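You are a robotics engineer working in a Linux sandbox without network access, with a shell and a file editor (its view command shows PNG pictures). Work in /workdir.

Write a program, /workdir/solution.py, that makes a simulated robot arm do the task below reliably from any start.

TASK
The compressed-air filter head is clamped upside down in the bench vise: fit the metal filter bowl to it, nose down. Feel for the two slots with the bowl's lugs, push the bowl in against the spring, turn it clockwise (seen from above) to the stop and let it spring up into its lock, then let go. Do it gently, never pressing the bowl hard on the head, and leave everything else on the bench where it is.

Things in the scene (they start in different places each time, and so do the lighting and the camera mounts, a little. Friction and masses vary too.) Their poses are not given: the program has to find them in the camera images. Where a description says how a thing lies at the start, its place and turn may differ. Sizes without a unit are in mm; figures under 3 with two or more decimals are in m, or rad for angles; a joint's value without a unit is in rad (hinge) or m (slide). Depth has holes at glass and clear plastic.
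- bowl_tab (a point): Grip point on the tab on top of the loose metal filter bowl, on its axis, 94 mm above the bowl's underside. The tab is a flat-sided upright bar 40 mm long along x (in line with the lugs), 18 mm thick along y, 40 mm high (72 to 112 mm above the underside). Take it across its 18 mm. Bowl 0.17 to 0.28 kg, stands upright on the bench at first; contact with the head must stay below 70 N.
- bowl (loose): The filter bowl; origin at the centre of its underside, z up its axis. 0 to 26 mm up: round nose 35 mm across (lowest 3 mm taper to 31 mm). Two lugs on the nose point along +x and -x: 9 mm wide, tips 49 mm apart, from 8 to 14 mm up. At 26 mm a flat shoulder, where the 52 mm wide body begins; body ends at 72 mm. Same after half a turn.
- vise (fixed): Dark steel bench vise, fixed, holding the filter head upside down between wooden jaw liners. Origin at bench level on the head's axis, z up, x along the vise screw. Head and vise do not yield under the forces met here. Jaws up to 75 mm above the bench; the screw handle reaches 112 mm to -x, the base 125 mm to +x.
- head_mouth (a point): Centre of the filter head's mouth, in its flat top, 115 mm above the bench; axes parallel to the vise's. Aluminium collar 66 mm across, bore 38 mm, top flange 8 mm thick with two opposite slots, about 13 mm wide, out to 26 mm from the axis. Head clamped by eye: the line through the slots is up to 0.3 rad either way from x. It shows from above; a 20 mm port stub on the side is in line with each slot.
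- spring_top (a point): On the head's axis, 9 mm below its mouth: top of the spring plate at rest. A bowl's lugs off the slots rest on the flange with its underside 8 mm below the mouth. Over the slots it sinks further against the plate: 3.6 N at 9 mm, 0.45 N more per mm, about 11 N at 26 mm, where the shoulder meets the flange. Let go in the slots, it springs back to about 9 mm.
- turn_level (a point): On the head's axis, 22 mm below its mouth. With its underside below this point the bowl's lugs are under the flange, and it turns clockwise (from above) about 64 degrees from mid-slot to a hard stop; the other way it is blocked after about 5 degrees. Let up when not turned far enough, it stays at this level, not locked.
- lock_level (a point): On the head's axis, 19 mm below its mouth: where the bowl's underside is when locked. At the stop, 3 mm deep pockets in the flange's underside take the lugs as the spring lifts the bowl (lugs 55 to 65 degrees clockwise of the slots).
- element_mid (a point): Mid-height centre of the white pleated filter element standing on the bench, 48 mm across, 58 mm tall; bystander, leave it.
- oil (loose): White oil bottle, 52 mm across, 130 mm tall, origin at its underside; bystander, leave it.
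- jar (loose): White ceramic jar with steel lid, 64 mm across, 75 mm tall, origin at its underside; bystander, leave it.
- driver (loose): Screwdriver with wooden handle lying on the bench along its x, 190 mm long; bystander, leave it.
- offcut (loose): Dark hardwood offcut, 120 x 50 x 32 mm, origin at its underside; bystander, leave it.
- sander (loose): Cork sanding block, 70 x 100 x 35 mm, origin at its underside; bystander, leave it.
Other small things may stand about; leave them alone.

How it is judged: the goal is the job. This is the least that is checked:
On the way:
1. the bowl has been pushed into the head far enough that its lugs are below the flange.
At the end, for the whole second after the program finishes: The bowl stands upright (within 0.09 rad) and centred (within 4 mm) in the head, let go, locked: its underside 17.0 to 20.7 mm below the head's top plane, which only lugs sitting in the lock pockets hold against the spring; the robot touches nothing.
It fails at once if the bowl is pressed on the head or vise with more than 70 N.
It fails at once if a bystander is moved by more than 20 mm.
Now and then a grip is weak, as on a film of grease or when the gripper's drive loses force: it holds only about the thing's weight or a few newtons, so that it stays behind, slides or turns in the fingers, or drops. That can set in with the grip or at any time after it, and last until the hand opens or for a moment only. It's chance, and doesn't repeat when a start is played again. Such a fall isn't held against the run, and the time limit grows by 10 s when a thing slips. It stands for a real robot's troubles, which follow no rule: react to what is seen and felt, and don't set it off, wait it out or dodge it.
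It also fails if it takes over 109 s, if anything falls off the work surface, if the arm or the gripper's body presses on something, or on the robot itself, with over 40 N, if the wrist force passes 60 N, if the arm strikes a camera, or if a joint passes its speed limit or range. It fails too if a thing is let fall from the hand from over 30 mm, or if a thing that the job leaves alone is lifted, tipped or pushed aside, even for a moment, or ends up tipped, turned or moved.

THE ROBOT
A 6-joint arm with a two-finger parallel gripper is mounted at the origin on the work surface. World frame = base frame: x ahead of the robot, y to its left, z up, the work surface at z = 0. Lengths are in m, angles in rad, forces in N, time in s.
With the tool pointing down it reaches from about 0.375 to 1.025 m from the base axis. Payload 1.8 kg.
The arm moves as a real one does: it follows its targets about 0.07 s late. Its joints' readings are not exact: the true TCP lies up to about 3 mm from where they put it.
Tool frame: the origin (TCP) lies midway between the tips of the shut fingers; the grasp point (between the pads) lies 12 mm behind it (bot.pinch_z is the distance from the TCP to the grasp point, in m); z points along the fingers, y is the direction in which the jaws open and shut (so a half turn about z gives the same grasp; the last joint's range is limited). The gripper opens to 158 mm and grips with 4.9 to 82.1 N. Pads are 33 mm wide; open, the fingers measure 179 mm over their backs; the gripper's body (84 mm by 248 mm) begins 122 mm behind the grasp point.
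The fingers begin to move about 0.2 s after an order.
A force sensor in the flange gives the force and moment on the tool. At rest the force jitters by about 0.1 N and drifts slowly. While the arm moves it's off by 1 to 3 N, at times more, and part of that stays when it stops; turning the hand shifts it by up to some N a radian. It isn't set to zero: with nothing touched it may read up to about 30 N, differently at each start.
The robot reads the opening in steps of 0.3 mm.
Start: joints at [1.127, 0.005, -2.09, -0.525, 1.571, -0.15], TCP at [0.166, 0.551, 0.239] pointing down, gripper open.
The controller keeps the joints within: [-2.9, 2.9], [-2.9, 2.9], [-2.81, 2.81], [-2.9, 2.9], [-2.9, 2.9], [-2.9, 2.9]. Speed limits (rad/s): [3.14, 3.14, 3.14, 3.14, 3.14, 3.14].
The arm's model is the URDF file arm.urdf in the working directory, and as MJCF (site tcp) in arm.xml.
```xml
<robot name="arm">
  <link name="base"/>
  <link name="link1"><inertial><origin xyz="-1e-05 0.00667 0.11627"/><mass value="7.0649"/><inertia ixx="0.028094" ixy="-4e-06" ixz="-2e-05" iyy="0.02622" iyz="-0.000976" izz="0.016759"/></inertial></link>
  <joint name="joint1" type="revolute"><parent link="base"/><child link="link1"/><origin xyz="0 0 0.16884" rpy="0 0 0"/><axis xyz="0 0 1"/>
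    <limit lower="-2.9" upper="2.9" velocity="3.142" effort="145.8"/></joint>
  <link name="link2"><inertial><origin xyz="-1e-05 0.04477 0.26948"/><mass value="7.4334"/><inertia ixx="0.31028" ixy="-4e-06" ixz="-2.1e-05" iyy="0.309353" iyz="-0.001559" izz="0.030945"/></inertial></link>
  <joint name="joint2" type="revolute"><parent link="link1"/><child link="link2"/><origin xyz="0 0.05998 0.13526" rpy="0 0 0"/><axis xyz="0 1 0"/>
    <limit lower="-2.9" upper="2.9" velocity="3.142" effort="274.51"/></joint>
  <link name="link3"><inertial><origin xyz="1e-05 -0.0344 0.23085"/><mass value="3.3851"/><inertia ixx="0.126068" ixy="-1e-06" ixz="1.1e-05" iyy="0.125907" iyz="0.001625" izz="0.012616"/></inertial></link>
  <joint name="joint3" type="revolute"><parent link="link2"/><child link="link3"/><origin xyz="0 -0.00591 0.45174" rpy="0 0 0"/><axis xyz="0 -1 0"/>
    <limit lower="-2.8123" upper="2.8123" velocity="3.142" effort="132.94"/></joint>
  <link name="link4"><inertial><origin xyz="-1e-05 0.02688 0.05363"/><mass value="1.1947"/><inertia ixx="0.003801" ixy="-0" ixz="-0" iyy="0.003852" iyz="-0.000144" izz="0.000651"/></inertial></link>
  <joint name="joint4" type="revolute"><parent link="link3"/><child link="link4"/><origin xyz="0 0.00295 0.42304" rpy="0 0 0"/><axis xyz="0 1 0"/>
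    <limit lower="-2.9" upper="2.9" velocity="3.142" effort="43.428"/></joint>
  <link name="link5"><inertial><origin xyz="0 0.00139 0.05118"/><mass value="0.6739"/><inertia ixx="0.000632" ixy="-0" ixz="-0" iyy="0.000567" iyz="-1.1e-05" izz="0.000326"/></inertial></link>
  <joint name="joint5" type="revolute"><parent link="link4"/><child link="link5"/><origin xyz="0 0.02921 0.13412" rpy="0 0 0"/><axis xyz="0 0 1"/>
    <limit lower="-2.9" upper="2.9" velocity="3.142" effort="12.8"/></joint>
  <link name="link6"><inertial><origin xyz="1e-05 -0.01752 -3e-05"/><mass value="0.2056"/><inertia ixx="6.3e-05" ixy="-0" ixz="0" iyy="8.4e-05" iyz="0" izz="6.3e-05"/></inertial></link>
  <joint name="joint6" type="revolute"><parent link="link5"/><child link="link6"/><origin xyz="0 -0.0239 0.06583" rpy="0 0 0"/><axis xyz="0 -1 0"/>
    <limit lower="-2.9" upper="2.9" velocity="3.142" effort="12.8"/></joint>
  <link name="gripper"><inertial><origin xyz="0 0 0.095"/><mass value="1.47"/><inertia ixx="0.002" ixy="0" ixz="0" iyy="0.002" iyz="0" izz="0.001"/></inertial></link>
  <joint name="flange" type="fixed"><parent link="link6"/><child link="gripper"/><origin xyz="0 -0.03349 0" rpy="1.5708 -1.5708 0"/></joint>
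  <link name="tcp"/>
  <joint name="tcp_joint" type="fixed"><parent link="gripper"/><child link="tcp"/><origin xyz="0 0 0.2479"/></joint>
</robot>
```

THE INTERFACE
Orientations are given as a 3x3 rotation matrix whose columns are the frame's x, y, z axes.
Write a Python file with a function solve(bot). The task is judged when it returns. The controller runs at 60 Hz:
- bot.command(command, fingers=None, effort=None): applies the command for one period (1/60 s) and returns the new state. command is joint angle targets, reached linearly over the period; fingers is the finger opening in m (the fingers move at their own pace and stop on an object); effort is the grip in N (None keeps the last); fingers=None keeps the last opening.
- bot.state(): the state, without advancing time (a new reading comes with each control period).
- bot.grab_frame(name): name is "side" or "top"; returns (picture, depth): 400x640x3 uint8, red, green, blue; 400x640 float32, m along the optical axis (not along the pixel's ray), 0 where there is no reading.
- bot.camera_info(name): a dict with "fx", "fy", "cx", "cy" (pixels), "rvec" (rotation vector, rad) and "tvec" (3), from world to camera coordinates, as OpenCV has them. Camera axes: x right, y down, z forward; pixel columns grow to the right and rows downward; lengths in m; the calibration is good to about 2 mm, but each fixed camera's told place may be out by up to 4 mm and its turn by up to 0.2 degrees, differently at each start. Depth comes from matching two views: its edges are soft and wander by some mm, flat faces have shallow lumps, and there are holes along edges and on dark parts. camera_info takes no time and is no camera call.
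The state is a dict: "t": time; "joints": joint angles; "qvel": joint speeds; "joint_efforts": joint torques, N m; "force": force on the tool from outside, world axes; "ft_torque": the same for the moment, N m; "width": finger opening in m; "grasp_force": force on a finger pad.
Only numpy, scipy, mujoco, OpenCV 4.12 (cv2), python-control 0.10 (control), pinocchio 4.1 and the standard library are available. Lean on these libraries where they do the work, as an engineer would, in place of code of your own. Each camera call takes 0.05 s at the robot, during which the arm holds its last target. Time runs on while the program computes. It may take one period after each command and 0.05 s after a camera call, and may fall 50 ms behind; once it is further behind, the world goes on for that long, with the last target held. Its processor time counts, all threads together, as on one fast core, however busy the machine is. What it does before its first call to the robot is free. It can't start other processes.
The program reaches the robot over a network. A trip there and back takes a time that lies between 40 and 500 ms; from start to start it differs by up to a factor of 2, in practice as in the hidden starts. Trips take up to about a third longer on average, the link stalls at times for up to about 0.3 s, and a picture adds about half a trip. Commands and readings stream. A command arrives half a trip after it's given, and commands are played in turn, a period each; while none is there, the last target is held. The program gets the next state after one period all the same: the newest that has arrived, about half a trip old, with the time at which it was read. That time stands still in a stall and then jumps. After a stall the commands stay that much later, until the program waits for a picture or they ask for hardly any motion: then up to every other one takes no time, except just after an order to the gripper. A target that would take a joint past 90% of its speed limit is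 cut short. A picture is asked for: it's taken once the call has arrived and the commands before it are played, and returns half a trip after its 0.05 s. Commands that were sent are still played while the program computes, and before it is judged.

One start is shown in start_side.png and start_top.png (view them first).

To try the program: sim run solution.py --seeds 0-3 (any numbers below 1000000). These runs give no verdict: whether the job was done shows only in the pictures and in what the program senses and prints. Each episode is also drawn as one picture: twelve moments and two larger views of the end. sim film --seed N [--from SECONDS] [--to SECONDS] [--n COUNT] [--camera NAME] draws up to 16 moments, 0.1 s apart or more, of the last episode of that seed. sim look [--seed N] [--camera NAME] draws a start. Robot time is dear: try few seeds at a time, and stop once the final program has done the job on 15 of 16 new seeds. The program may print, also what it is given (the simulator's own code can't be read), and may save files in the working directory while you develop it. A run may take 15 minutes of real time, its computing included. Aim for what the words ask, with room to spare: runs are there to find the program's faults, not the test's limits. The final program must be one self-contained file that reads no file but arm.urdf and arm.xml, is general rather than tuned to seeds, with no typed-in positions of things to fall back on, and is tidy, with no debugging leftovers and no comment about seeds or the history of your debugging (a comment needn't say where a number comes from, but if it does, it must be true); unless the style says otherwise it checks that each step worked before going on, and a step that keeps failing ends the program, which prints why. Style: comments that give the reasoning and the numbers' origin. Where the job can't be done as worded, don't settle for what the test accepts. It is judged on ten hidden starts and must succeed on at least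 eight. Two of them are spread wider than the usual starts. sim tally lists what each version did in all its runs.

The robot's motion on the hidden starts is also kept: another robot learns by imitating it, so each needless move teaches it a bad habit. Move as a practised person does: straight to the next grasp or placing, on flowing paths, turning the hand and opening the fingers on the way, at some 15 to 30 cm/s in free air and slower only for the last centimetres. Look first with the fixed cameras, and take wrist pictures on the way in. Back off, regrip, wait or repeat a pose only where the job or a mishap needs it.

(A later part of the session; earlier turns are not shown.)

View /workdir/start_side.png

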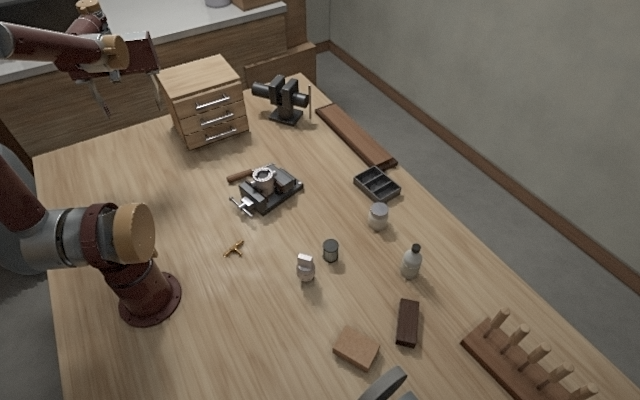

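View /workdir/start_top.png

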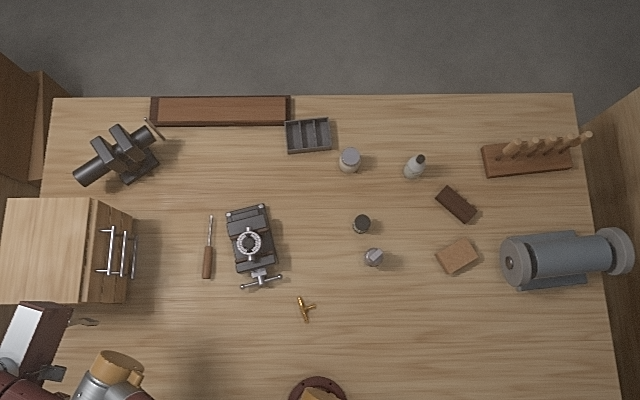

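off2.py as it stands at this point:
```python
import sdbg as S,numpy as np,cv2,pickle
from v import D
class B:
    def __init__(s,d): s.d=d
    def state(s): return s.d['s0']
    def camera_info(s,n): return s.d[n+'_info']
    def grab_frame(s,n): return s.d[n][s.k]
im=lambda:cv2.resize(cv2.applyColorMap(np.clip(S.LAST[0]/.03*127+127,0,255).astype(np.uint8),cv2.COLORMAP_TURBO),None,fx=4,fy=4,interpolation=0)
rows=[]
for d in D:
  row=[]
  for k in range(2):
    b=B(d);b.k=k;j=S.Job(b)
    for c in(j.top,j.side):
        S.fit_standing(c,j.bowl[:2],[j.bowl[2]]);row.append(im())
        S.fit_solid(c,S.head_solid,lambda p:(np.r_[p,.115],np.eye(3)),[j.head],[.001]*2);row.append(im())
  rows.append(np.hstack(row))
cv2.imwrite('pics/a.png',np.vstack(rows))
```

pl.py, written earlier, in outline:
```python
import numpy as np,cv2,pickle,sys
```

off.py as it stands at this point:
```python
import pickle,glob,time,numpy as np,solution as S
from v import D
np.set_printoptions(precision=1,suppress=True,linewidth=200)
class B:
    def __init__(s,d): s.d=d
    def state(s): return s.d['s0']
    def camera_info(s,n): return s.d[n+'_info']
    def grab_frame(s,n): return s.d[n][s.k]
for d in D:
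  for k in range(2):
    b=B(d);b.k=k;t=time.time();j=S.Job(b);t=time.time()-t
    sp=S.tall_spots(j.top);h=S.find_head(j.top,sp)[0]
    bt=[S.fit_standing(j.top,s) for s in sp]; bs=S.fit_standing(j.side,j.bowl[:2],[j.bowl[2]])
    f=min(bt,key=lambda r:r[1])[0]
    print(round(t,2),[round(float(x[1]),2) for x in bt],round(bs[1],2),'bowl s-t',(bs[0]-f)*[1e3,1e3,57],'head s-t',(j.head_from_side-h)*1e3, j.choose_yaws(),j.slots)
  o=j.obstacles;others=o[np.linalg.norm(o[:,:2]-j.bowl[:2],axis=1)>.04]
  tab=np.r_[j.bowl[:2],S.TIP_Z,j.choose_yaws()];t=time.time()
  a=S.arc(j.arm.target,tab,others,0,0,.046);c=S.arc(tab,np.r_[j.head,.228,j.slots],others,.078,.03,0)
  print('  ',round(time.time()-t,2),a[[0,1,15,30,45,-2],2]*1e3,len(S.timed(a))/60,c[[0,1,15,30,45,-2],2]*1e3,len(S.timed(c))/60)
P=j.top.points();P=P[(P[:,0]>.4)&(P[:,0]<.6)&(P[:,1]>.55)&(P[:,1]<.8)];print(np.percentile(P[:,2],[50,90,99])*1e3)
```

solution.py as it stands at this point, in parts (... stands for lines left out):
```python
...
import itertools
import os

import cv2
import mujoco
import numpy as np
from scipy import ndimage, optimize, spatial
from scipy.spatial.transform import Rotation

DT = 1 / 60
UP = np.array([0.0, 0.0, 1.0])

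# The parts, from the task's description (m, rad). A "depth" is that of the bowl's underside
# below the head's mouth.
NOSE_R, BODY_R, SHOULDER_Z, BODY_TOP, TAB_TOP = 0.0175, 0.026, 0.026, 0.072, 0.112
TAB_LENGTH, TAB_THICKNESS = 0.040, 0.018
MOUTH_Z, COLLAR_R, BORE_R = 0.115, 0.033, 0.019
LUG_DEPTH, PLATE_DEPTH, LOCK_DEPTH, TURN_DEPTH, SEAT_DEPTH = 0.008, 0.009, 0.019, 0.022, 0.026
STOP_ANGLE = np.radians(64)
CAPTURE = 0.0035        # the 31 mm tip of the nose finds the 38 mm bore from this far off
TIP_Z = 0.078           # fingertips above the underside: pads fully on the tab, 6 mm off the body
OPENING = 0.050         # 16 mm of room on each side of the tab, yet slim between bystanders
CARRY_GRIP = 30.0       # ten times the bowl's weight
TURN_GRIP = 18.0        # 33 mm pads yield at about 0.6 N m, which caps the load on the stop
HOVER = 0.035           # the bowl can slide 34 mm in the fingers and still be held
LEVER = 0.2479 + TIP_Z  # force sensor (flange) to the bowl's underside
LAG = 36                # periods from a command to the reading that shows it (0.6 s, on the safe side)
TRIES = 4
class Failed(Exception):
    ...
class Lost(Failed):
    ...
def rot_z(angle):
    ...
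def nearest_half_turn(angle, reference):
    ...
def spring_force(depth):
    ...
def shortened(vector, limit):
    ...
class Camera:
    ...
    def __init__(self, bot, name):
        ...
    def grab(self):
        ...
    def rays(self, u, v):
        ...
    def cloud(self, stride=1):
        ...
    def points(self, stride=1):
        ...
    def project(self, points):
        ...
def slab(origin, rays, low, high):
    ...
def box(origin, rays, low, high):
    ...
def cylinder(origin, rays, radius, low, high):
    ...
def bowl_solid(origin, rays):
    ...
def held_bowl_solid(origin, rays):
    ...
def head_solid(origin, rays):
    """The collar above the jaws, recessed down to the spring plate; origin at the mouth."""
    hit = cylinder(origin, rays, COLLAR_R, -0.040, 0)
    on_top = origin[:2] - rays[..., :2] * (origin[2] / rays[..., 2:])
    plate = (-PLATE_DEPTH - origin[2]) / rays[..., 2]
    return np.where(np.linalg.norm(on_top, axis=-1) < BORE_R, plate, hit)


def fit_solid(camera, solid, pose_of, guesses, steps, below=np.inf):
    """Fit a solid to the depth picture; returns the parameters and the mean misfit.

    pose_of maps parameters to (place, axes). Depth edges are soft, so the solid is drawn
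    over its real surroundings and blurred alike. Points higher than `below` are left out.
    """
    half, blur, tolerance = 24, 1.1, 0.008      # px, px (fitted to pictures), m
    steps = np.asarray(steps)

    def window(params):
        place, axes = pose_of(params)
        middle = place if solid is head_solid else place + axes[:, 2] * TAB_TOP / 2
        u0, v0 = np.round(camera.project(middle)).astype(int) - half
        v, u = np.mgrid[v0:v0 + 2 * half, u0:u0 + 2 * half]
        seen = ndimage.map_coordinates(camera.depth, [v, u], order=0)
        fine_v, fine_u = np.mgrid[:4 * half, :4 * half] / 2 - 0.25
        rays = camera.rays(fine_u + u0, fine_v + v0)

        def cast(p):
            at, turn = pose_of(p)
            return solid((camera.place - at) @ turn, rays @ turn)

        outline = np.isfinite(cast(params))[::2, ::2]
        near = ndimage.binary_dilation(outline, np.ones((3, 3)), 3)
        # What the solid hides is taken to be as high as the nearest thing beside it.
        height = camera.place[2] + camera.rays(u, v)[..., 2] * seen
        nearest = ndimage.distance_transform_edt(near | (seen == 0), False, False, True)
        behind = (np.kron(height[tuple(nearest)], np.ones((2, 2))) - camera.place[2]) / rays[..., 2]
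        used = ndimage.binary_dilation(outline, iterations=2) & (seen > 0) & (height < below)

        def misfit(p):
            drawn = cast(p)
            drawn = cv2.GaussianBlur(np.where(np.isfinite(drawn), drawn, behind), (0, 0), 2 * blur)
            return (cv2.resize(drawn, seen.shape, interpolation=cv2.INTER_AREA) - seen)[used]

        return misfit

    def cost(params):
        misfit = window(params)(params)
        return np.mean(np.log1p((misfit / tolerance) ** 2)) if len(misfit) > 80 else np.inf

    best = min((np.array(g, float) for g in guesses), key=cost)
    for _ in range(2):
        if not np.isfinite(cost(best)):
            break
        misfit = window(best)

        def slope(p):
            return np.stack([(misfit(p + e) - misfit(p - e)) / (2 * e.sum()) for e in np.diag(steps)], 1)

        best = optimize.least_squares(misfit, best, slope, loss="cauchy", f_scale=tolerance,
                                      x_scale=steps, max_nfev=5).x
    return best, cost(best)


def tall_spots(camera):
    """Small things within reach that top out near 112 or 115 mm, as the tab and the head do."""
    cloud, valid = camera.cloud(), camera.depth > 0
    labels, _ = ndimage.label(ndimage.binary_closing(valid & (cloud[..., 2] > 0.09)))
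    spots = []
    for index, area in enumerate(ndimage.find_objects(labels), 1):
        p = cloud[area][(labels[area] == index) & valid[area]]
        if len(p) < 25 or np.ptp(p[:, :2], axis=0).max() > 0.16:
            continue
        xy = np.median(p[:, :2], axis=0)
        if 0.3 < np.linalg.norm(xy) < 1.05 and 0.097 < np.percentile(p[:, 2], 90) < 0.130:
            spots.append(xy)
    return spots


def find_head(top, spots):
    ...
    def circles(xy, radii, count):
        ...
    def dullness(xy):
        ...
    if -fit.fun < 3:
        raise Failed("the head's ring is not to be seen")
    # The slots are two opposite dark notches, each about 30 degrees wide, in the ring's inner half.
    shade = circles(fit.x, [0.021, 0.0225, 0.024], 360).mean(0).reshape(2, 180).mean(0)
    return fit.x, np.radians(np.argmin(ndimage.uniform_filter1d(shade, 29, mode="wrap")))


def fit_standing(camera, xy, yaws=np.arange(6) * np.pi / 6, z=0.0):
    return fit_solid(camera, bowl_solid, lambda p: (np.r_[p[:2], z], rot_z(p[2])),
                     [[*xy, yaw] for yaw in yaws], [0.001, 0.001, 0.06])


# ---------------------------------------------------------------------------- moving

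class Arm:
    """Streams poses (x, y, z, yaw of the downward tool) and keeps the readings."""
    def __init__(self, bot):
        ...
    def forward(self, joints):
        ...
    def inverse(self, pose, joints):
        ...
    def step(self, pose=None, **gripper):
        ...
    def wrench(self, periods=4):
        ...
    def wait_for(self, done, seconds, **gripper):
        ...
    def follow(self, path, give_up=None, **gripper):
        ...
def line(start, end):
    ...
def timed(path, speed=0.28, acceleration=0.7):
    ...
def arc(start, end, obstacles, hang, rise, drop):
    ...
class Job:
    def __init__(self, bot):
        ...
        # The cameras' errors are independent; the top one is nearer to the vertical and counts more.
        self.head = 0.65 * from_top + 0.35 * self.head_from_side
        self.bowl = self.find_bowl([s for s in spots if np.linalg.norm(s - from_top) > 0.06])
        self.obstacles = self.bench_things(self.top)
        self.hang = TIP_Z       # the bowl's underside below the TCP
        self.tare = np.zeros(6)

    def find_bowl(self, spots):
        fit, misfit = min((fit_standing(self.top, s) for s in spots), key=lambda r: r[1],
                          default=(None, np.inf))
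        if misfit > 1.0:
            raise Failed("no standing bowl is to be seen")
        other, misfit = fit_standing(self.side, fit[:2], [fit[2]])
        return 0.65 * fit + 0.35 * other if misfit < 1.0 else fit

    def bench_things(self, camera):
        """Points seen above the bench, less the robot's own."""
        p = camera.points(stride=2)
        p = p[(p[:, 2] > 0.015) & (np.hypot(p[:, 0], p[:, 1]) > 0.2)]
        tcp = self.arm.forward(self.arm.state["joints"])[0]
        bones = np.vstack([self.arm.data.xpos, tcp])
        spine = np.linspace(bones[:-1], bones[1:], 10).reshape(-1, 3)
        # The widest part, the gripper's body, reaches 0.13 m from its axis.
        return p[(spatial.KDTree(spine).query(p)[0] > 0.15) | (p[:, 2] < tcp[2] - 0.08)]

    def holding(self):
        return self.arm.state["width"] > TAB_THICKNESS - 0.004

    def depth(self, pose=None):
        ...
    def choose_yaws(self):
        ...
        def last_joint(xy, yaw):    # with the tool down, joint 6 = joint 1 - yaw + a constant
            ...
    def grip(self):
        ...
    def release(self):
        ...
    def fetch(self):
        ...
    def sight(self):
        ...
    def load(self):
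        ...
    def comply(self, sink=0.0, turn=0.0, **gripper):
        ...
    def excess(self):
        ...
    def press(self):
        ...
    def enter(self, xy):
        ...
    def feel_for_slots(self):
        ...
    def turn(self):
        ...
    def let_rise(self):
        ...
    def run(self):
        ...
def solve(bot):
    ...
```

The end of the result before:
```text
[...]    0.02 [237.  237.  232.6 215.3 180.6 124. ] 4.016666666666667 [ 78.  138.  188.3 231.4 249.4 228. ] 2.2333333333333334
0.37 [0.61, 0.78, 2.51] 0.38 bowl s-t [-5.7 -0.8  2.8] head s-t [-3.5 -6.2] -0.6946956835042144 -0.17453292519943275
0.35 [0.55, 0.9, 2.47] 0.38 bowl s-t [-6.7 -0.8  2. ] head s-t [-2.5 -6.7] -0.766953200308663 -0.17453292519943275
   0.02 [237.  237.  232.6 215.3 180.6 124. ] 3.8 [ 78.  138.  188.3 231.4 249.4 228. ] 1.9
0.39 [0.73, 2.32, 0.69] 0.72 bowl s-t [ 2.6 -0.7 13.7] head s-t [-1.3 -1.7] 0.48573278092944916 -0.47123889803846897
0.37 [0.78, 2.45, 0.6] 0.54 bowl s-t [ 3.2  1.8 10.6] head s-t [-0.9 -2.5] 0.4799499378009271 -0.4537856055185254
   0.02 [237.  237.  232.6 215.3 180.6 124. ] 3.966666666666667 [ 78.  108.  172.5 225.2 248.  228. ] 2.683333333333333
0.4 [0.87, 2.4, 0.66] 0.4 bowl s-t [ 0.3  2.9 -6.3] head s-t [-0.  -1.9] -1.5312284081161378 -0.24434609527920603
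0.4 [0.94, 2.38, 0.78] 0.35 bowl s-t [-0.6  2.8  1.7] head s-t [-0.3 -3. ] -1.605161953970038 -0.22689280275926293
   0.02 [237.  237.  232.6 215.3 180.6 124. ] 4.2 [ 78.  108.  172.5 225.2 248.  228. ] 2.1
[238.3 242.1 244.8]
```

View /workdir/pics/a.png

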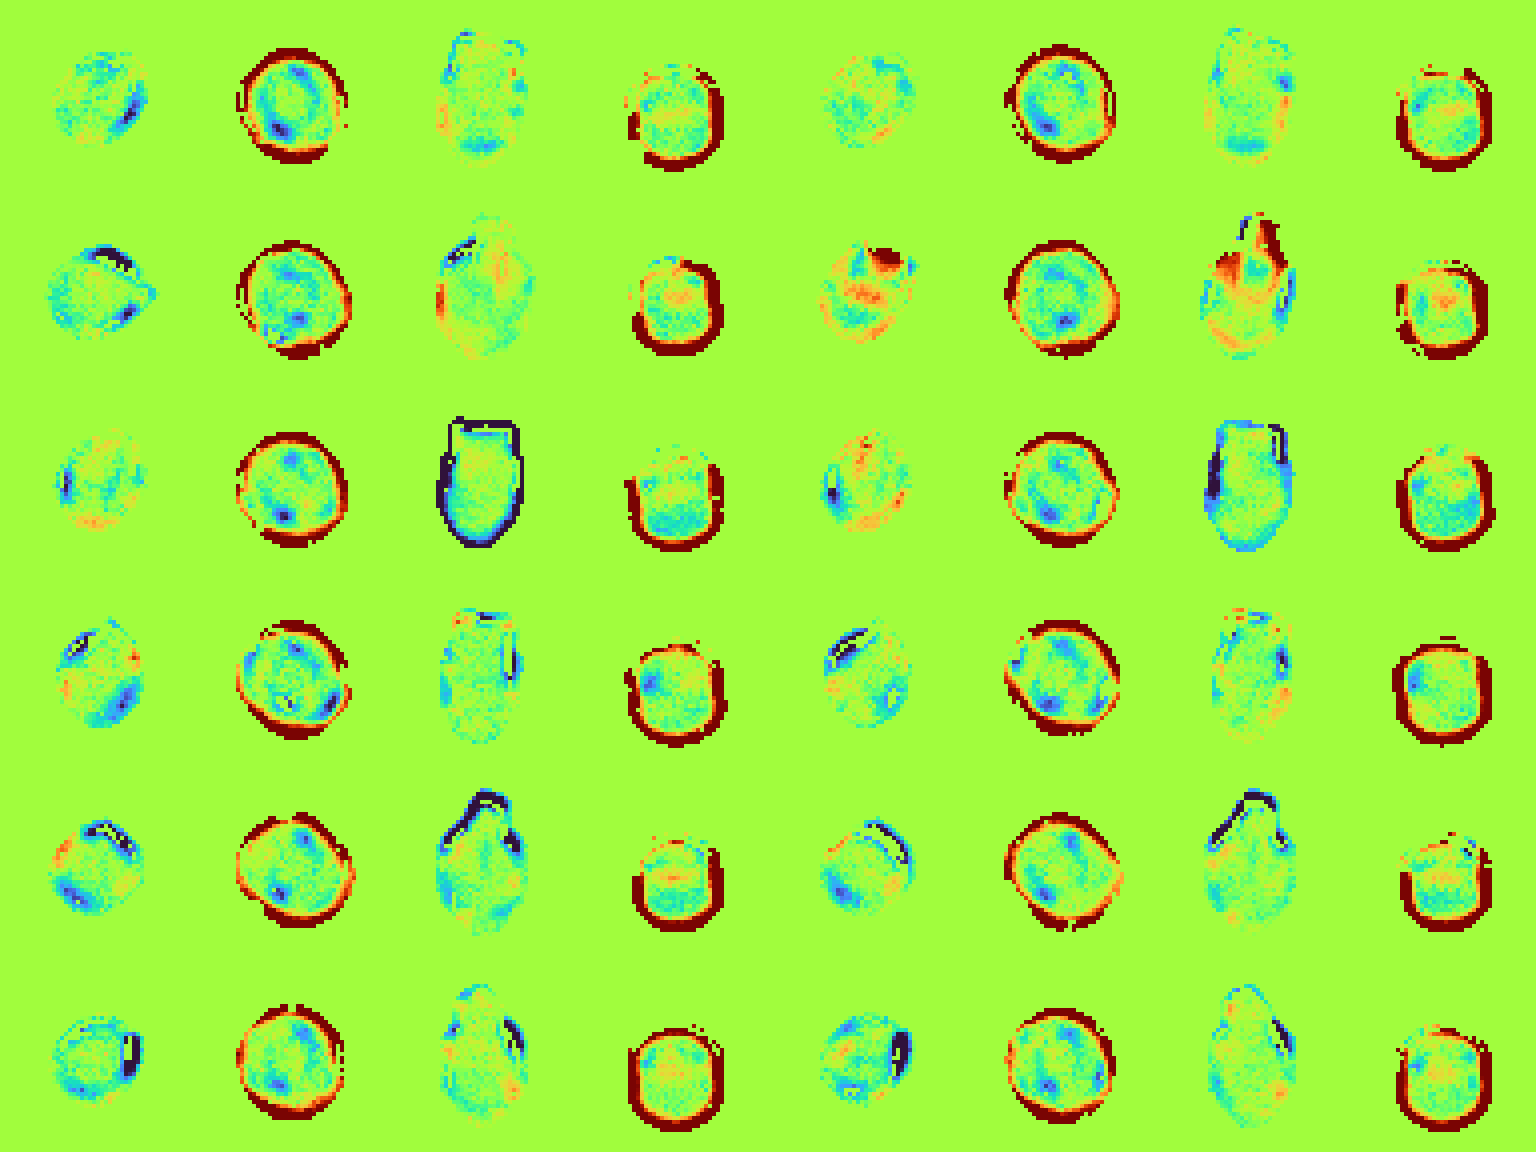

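```bash
cd /workdir; sed -i 's/distance_transform_edt(near | (seen == 0), False, False, True)/distance_transform_edt(near | (seen == 0), return_distances=False, return_indices=True)/; s/max_nfev=5/max_nfev=7/' solution.py sdbg.py; python3 off.py | grep -v '^  '; python3 off2.py
```

View /workdir/pics/a.png

```text
0.37 [1.1, 1.11, 0.36] 0.26 bowl s-t [ 0.1  4.8 -3.3] head s-t [-2.5 -0.6] -0.8415466274397319 -0.1745329251994332
0.4 [1.03, 1.16, 0.26] 0.27 bowl s-t [ 0.6  2.4 -7.9] head s-t [-0.9 -1. ] -0.8837906814059906 -0.17453292519943275
0.43 [0.83, 0.85, 0.57] 0.33 bowl s-t [ 1.7 -0.3  3.8] head s-t [ 2.1 -0.8] 0.73215486667302 0.20943951023931962
0.45 [0.73, 0.79, 0.79] 0.89 bowl s-t [  5.2  -1.9 -23.5] head s-t [3.3 0. ] 1.101570504182721 0.20943951023931962
0.42 [0.74, 0.36, 1.24] 0.4 bowl s-t [-5.9  4.3 -4.8] head s-t [-4.3 -6.1] -0.5335914757644771 -0.22689280275926293
0.43 [0.81, 0.45, 1.24] 0.44 bowl s-t [ -3.4   4.3 -10.9] head s-t [-4.7 -6.1] -0.4994844133319827 -0.22689280275926293
0.42 [0.52, 0.79, 1.36] 0.36 bowl s-t [-6.2 -0.9  2.5] head s-t [-4.7 -4.6] -0.6853456851718498 -0.17453292519943275
0.43 [0.51, 0.73, 1.28] 0.37 bowl s-t [-6.5 -0.6  0. ] head s-t [-4.4 -4.8] -0.7826470904817842 -0.1745329251994323
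0.37 [0.74, 1.22, 0.64] 0.65 bowl s-t [ 3.  -0.5 13.7] head s-t [-1.4 -0.3] 0.48125026181274677 -0.47123889803846897
0.4 [0.73, 0.85, 0.58] 0.5 bowl s-t [ 3.1  1.9 11.5] head s-t [-0.6 -1.6] 0.48419950824636215 -0.4537856055185254
0.4 [0.85, 1.42, 0.71] 0.39 bowl s-t [ 0.2  2.9 -9.7] head s-t [0.8 0.3] -1.4876843136382858 -0.24434609527920603
0.39 [0.91, 1.35, 0.78] 0.31 bowl s-t [-0.6  2.5 -3.6] head s-t [ 0.8 -1.7] -1.5153993240089867 -0.2268928027592625
[238.3 242.1 244.8]
```

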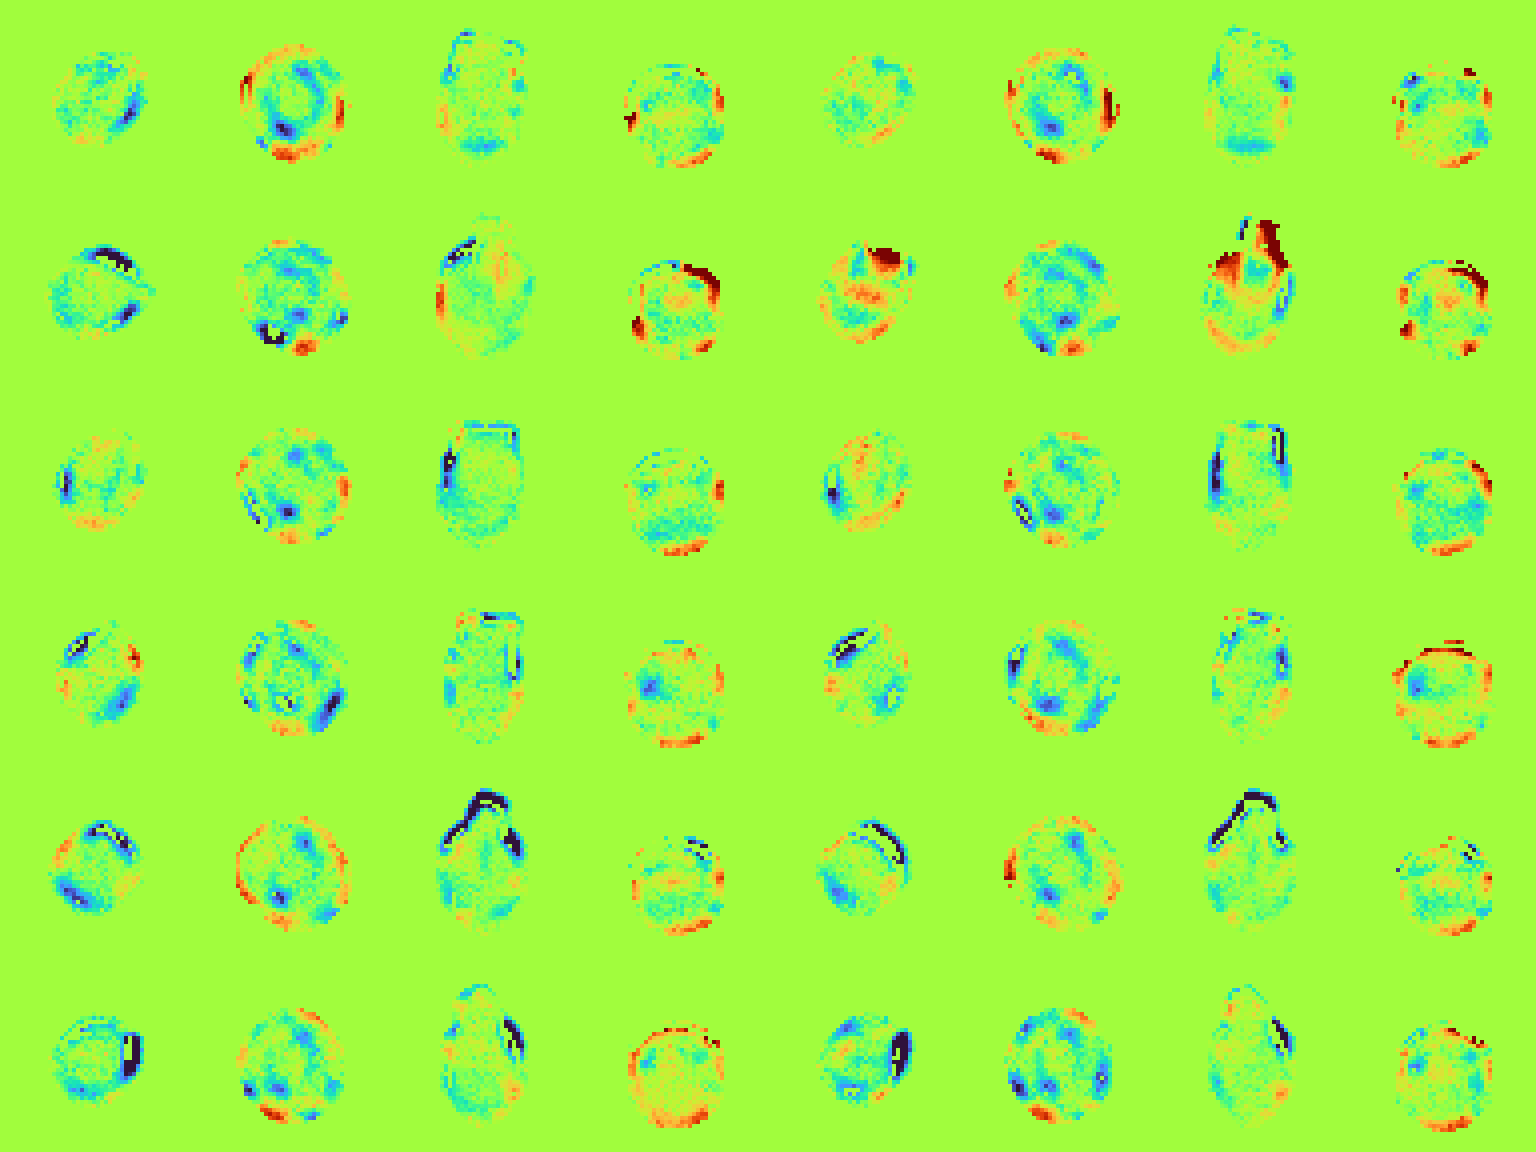

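```bash
cd /workdir; python3 - <<'E'
s=open('solution.py').read()
s=s.replace('''        xy = np.median(p[:, :2], axis=0)
        if 0.3 < np.linalg.norm(xy) < 1.05 and 0.097 < np.percentile(p[:, 2], 90) < 0.130:
''','''        top = np.percentile(p[:, 2], 90)
        xy = np.mean(p[p[:, 2] > top - 0.012, :2], axis=0)
        if 0.3 < np.linalg.norm(xy) < 1.05 and 0.100 < top < 0.123:
            TOPS.append(top)
''').replace("DT = 1 / 60","TOPS=[]\nDT = 1 / 60")
s=s.replace('''def fit_standing(camera, xy, yaws=np.arange(6) * np.pi / 6, z=0.0):
    return fit_solid(camera, bowl_solid, lambda p: (np.r_[p[:2], z], rot_z(p[2])),
                     [[*xy, yaw] for yaw in yaws], [0.001, 0.001, 0.06])
''','''def fit_standing(camera, xy, z=0.0):
    """(x, y, yaw) of an upright bowl near xy, and the misfit. The second pass, well centred, settles the yaw."""
    for _ in range(2):
        fit, misfit = fit_solid(camera, bowl_solid, lambda p: (np.r_[p[:2], z], rot_z(p[2])),
                                [[*xy, yaw] for yaw in np.arange(8) * np.pi / 8], [0.001, 0.001, 0.06], rounds=1)
        xy = fit[:2]
    return fit, misfit
''').replace("steps, below=np.inf):","steps, below=np.inf, rounds=2):").replace('''    for _ in range(2):
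        if not np.isfinite''','''    for _ in range(rounds):
        if not np.isfinite''')
a=s.index("    def find_bowl");b=s.index("    def bench_things")
s=s[:a]+'''    def find_bowl(self, spots):
        """The spot that looks most like a standing bowl to both cameras: (x, y, yaw)."""
        found = []
        for spot in spots:
            fit, misfit = fit_standing(self.top, spot)
            other, other_misfit = fit_standing(self.side, fit[:2])
            other[2] = nearest_half_turn(other[2], fit[2])
            if other_misfit < 1.0 and np.all(abs(other - fit) < [0.015, 0.015, 0.5]):
                fit = 0.6 * fit + 0.4 * other
            found.append((misfit + min(other_misfit, 1.0), fit))
        misfit, fit = min(found, key=lambda f: f[0], default=(np.inf, None))
        if misfit > 2.0:
            raise Failed("no standing bowl is to be seen")
        return fit

'''+s[b:]
open('solution.py','w').write(s)
E
sed -i 's/S.fit_standing(j.side,j.bowl\[:2\],\[j.bowl\[2\]\])/S.fit_standing(j.side,j.bowl[:2])/; s/j.choose_yaws(),j.slots)/np.array(S.TOPS[-2:])*1e3,(S.fit_solid(j.top,S.head_solid,lambda p:(np.r_[p,.115],np.eye(3)),[h],[.001]*2)[0]-h)*1e3)/' off.py; python3 off.py | grep -v '^  '; sed -i '/TOPS/d' solution.py; cat solution.py wrap.py > dev.py; sim run dev.py --seeds 0-3
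```

```text
0.39 [1.13, 0.38] 0.27 bowl s-t [-0.1  4.7 -5.4] head s-t [-2.5 -0.6] [113.4 111.1] [-0.6  0.4]
0.42 [1.18, 0.26] 0.27 bowl s-t [  0.7   2.5 -11.3] head s-t [-0.7 -0.9] [113.8 113.8] [-0.8  1.2]
0.4 [0.83, 0.57] 0.33 bowl s-t [ 1.8 -0.1  4.7] head s-t [ 2.5 -0.6] [112.4 111.9] [0.7 0.1]
0.42 [0.77, 0.79] 0.26 bowl s-t [-165.1 -560.9  -97. ] head s-t [ 3.1 -0.1] [112.1 112.3] [ 2.2 -0.7]
0.39 [0.35, 1.22] 0.44 bowl s-t [-5.8  4.4 -6.4] head s-t [-4.3 -5.9] [112.6 113.4] [ 2. -1.]
0.4 [0.45, 1.25] 0.43 bowl s-t [ -3.5   4.3 -12. ] head s-t [-4.7 -6.1] [113.7 113.8] [ 2.5 -1.8]
0.35 [0.51, 1.34] 0.36 bowl s-t [-5.9 -0.7  6.3] head s-t [-4.6 -4.6] [112.8 113.3] [ 1.8 -2.6]
0.4 [0.51, 1.31] 0.37 bowl s-t [-6.3 -0.6  2.5] head s-t [-4.4 -4.8] [111.5 114.1] [ 1.3 -2. ]
0.38 [1.23, 0.63] 0.65 bowl s-t [ 2.8 -0.8 13. ] head s-t [-0.9 -0.1] [113.6 111.4] [ 0.2 -1.9]
0.37 [0.9, 0.58] 0.51 bowl s-t [ 3.   2.  11.5] head s-t [-0.3 -1.5] [113.8 111.3] [ 0.4 -1.1]
0.41 [1.41, 0.69] 0.38 bowl s-t [ 0.8  2.2 -2.2] head s-t [0.7 0.5] [113.5 111.7] [ 0.5 -1.1]
0.36 [1.35, 0.78] 0.31 bowl s-t [-0.4  2.7  2.7] head s-t [ 1.1 -1.9] [112.9 111.7] [ 1.7 -1.1]
[238.3 242.1 244.8]
seed 0: ran (24.82 s, 0.57 s of it while the program computed)
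  peaks (forces smoothed over 0.04 s; joint_speed as a share of its limit): {'wrist_N': 18.26, 'joint_speed': 0.19}
  printed:
    8.5 sight [ 1.  -1.9 -6.1] 0.85
    8.5 the bowl has slid 6 mm in the fingers
    8.5 sight [ 1.  -1.9]
    21.5 risen 4.5 seat 24.4
    23.2 the bowl is locked in the head
    23.2 /workdir/data/r_4156.pkl
seed 1: ran (26.95 s, 0.59 s of it while the program computed)
  peaks (forces smoothed over 0.04 s; joint_speed as a share of its limit): {'wrist_N': 18.57, 'joint_speed': 0.24}
  printed:
    10.0 sight [ 4.3 -0.7 -3. ] 0.98
    10.0 sight [ 4.  -1.5]
    23.9 risen 6.5 seat 25.0
    25.4 the bowl is locked in the head
    25.4 /workdir/data/r_4155.pkl
seed 2: ran (23.89 s, 0.53 s of it while the program computed)
  peaks (forces smoothed over 0.04 s; joint_speed as a share of its limit): {'wrist_N': 20.73, 'joint_speed': 0.19}
  printed:
    9.0 sight [-0.4 -1.  -6.3] 0.73
    9.0 the bowl has slid 6 mm in the fingers
    9.0 sight [-0.4 -1. ]
    22.1 stopped: the tab turns in the fingers
    22.1 /workdir/data/r_4153.pkl
seed 3: ran (25.19 s, 0.62 s of it while the program computed)
  peaks (forces smoothed over 0.04 s; joint_speed as a share of its limit): {'wrist_N': 25.86, 'joint_speed': 0.19}
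  printed:
    8.6 sight [-0.6  0.2 -2.8] 0.62
    8.6 sight [-1.1 -1. ]
    22.2 risen 6.8 seat 25.3
    23.6 the bowl is locked in the head
    23.6 /workdir/data/r_4154.pkl
seed 0 drawn, picture: /workdir/pics/film_12_0.png
seed 1 drawn, picture: /workdir/pics/film_12_1.png
seed 2 drawn, picture: /workdir/pics/film_12_2.png
seed 3 drawn, picture: /workdir/pics/film_12_3.png
4 run
```

```bash
cd /workdir; cat > pl2.py <<'E'
from pl import *
ims=[]
for f in sys.argv[1:]:
    o=pickle.load(open('data/r_%s.pkl'%f,'rb'));L=o['log']
    i=[k for k,l in enumerate(L) if l['tag']=='press'][0];L=L[i-30:]
    while L[-1]['tag']=='run': L.pop()
    g=lambda k:np.array([l[k] for l in L])
    t=g('t');cmd=g('cmd');p=g('p');F=g('force')-g('force')[18:30].mean(0);T=g('ft_torque')-g('ft_torque')[18:30].mean(0)
    ims.append(plot([(f+' side x,y, Fz',np.c_[-T[:,1]/.326,T[:,0]/.326,F[:,2]]),('Tz, width-18',np.c_[T[:,2],np.minimum(g('width')*1e3-18,3)/3]),('xy cmd(r,g), meas(b,y)',np.c_[cmd[:,:2]-cmd[30,:2],p[:,:2]-cmd[30,:2]]*1e3),('depth cmd, meas',193-np.c_[cmd[:,2],p[:,2]]*1e3),('yaw',np.degrees(np.c_[cmd[:,3],g('yaw')]-cmd[30,3]))],t,list(g('tag')),W=900,H=140))
if len(ims)%2: ims.append(ims[0]*0)
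cv2.imwrite('pics/a.png',np.vstack([np.hstack(ims[i:i+2]) for i in range(0,len(ims),2)]))
E
python3 pl2.py 4156 4155 4153 4154
```

View /workdir/pics/a.png

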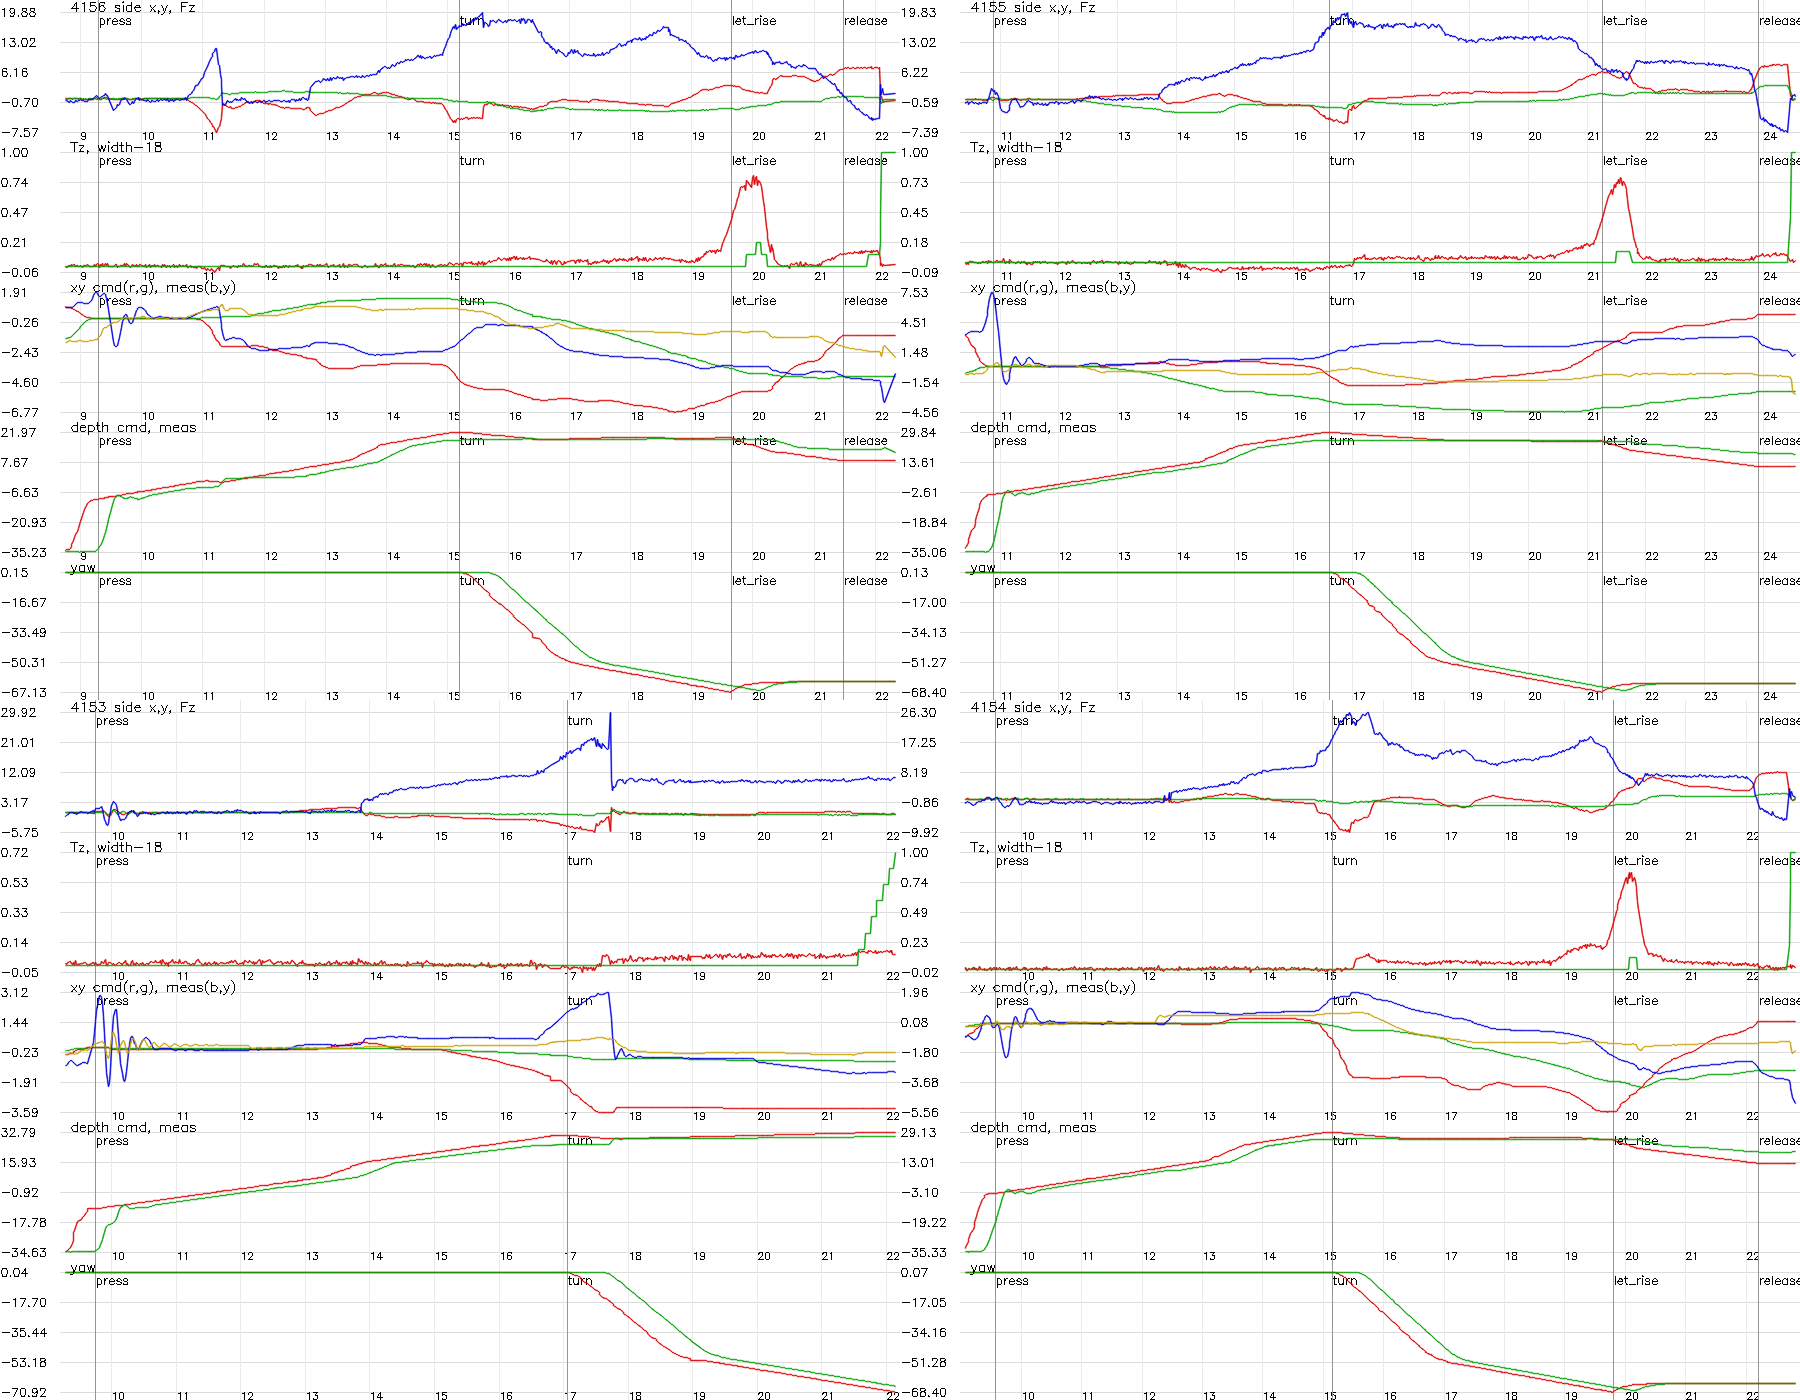

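```bash
cd /workdir; cat > p4.py <<'E'
import pickle,numpy as np,sys
np.set_printoptions(precision=1,suppress=True,linewidth=200)
for f in sys.argv[1:]:
    L=pickle.load(open('data/r_%s.pkl'%f,'rb'))['log'];print(f);g=None;w=0
    for l in L:
        if g is None or abs(l['grasp_force']-g)>1.5 or (abs(l['width']-w)>.0002 and l['width']<.021): g=l['grasp_force'];w=l['width'];print('  ',l['t'],l['tag'],round(g,1),w,l['p']*1e3,l['force'])
E
python3 p4.py 4156 4153
cat > p5.py <<'E'
import pickle,numpy as np,sys,cv2,re
s=open('solution.py').read()
open('sdbg.py','w').write(s.replace("(cv2.resize(drawn, seen.shape, interpolation=cv2.INTER_AREA) - seen)[used]","DBG((cv2.resize(drawn, seen.shape, interpolation=cv2.INTER_AREA) - seen)*used)[used]")+"\nLAST=[0]\ndef DBG(x):\n    LAST[0]=x\n    return x\n")
import sdbg as S
class B:
    def __init__(s,o): s.o=o;s.fr=list(o['fr'])
    def state(s): return s.o['s0']
    def camera_info(s,n): return s.o['info'][n]
    def grab_frame(s,n): return s.fr.pop(0)[1]
im=lambda:cv2.resize(cv2.applyColorMap(np.clip(S.LAST[0]/.03*127+127,0,255).astype(np.uint8),cv2.COLORMAP_TURBO),None,fx=7,fy=7,interpolation=0)
if __name__=='__main__':
  cols=[]
  for f in sys.argv[1:]:
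    o=pickle.load(open('data/r_%s.pkl'%f,'rb'));j=S.Job(B(o));j.side.grab();l=o['log'][o['fr'][2][2]]
    z=l['p'][2]-.078;turn=S.rot_z(l['yaw'])
    fit,c=S.fit_solid(j.side,S.held_bowl_solid,lambda p:(p,turn),[[*j.head_from_side,z]],[.001]*3,l['p'][2]+.015);print(f,(fit-[*j.head_from_side,z])*1e3,c)
    a,b=np.round(j.side.project(np.r_[j.head_from_side,z+.056])).astype(int);dep=j.side.depth
    h=cv2.applyColorMap(np.clip((dep-np.median(dep[b-3:b+3,a-3:a+3]))/0.1*127+127,0,255).astype(np.uint8),cv2.COLORMAP_TURBO); h[dep==0]=0
    cols.append(np.vstack([cv2.resize(x[b-24:b+24,a-24:a+24],None,fx=7,fy=7,interpolation=i) for x,i in((j.side.picture[...,::-1],2),(h,0))]+[im()]))
  cv2.imwrite('pics/a.png',np.hstack(cols))
E
python3 p5.py 4156 4155 4153 4154
```

View /workdir/pics/a.png

```text
4156
   1.3667 fetch 0.0 0.15779 [165.  548.7 237.2] [ 2.7  5.3 -8.3]
   5.9 grip 0.3 0.01984 [655.8 -20.   78.9] [ 6.9 -3.4 -8. ]
   5.9167 grip 29.7 0.01798 [655.7 -20.2  78.8] [ 6.6 -3.8 -8.9]
   6.125 fetch 25.0 0.01798 [655.8 -20.3  78.7] [ 6.6 -4.3 -7.5]
   6.1417 fetch 22.9 0.01798 [655.8 -20.4  78.7] [ 6.8 -3.9 -6.9]
   6.1917 fetch 21.2 0.01798 [655.9 -20.4  78.7] [ 6.8 -4.2 -7.3]
   6.75 fetch 30.0 0.01798 [648.  -18.8  93. ] [  5.8  -4.1 -12.5]
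   15.5833 turn 18.1 0.01798 [499.4 134.9 174.6] [ 5.9 -2.1  6.6]
   19.9 let_rise 18.2 0.01829 [496.5 133.4 174.7] [ 6.  -7.5  0.3]
   20.0583 let_rise 18.3 0.0186 [496.5 133.4 174.7] [ 6.2 -7.2  0.9]
   20.1333 let_rise 18.2 0.01829 [496.5 133.5 174.7] [ 6.  -6.8  1.1]
   20.2333 let_rise 18.0 0.01798 [496.5 133.4 174.7] [ 5.6 -7.2  0.4]
   21.8833 release 18.3 0.01829 [495.6 132.  179.5] [ 11.7  -5.5 -13.7]
   22.0833 release 1.0 0.0186 [495.5 131.9 179.5] [ 7.5 -5.2 -6.5]
   22.0917 release 0.7 0.01922 [495.2 131.8 179.4] [ 5.8 -5.8 -8.9]
4153
   1.3167 fetch 0.0 0.15779 [165.1 548.7 237.2] [-0.5 -1.9 -7.1]
   6.0417 grip 24.9 0.01798 [ 552.6 -176.5   78.8] [-1.5 -0.9 -7.1]
   6.0583 fetch 29.8 0.01798 [ 552.3 -176.9   78.7] [-3.4 -3.3 -6.2]
   17.5083 turn 18.0 0.01798 [528.5 155.5 167.4] [-5.1 -2.7 10.1]
   17.725 turn 29.8 0.01798 [527.7 155.5 166.4] [-14.9  -3.6  20.3]
   17.7417 turn 9.2 0.01798 [527.2 155.4 165.7] [ 0.4 -3.7  0.3]
   17.7583 turn 7.4 0.01798 [526.2 155.4 164.9] [-2.  -2.3 -2.9]
   17.8083 turn 5.8 0.01798 [524.9 155.4 163.7] [-2.3 -1.4 -1.8]
   21.5667 turn 4.9 0.01829 [524.1 154.7 163. ] [-2.8 -1.8  0.1]
   21.675 turn 4.8 0.0186 [524.1 154.7 163. ] [-2.8 -1.7  0.5]
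   21.7667 turn 4.8 0.01891 [524.1 154.7 163. ] [-2.9 -1.8  0.5]
   21.85 turn 4.8 0.01922 [524.1 154.7 163. ] [-2.9 -2.2  0.3]
   21.9583 turn 4.8 0.01953 [524.2 154.7 163. ] [-2.8 -2.3  0.3]
   22.0417 turn 4.8 0.01984 [524.2 154.7 163. ] [-3.  -2.1 -0. ]
   22.1333 turn 4.8 0.02015 [524.2 154.7 162.7] [-2.8 -1.7  0.9]
4156 [ 1.09557909 -1.91872876 -6.5461869 ] 0.868358536959117
4155 [ 4.58995929 -0.15934782 -3.641923  ] 0.9791850625644295
4153 [-0.38869981 -0.91243691 -5.59237527] 0.7417253827250982
4154 [-0.57416241  0.23718225 -2.83550507] 0.6247069048147469
```

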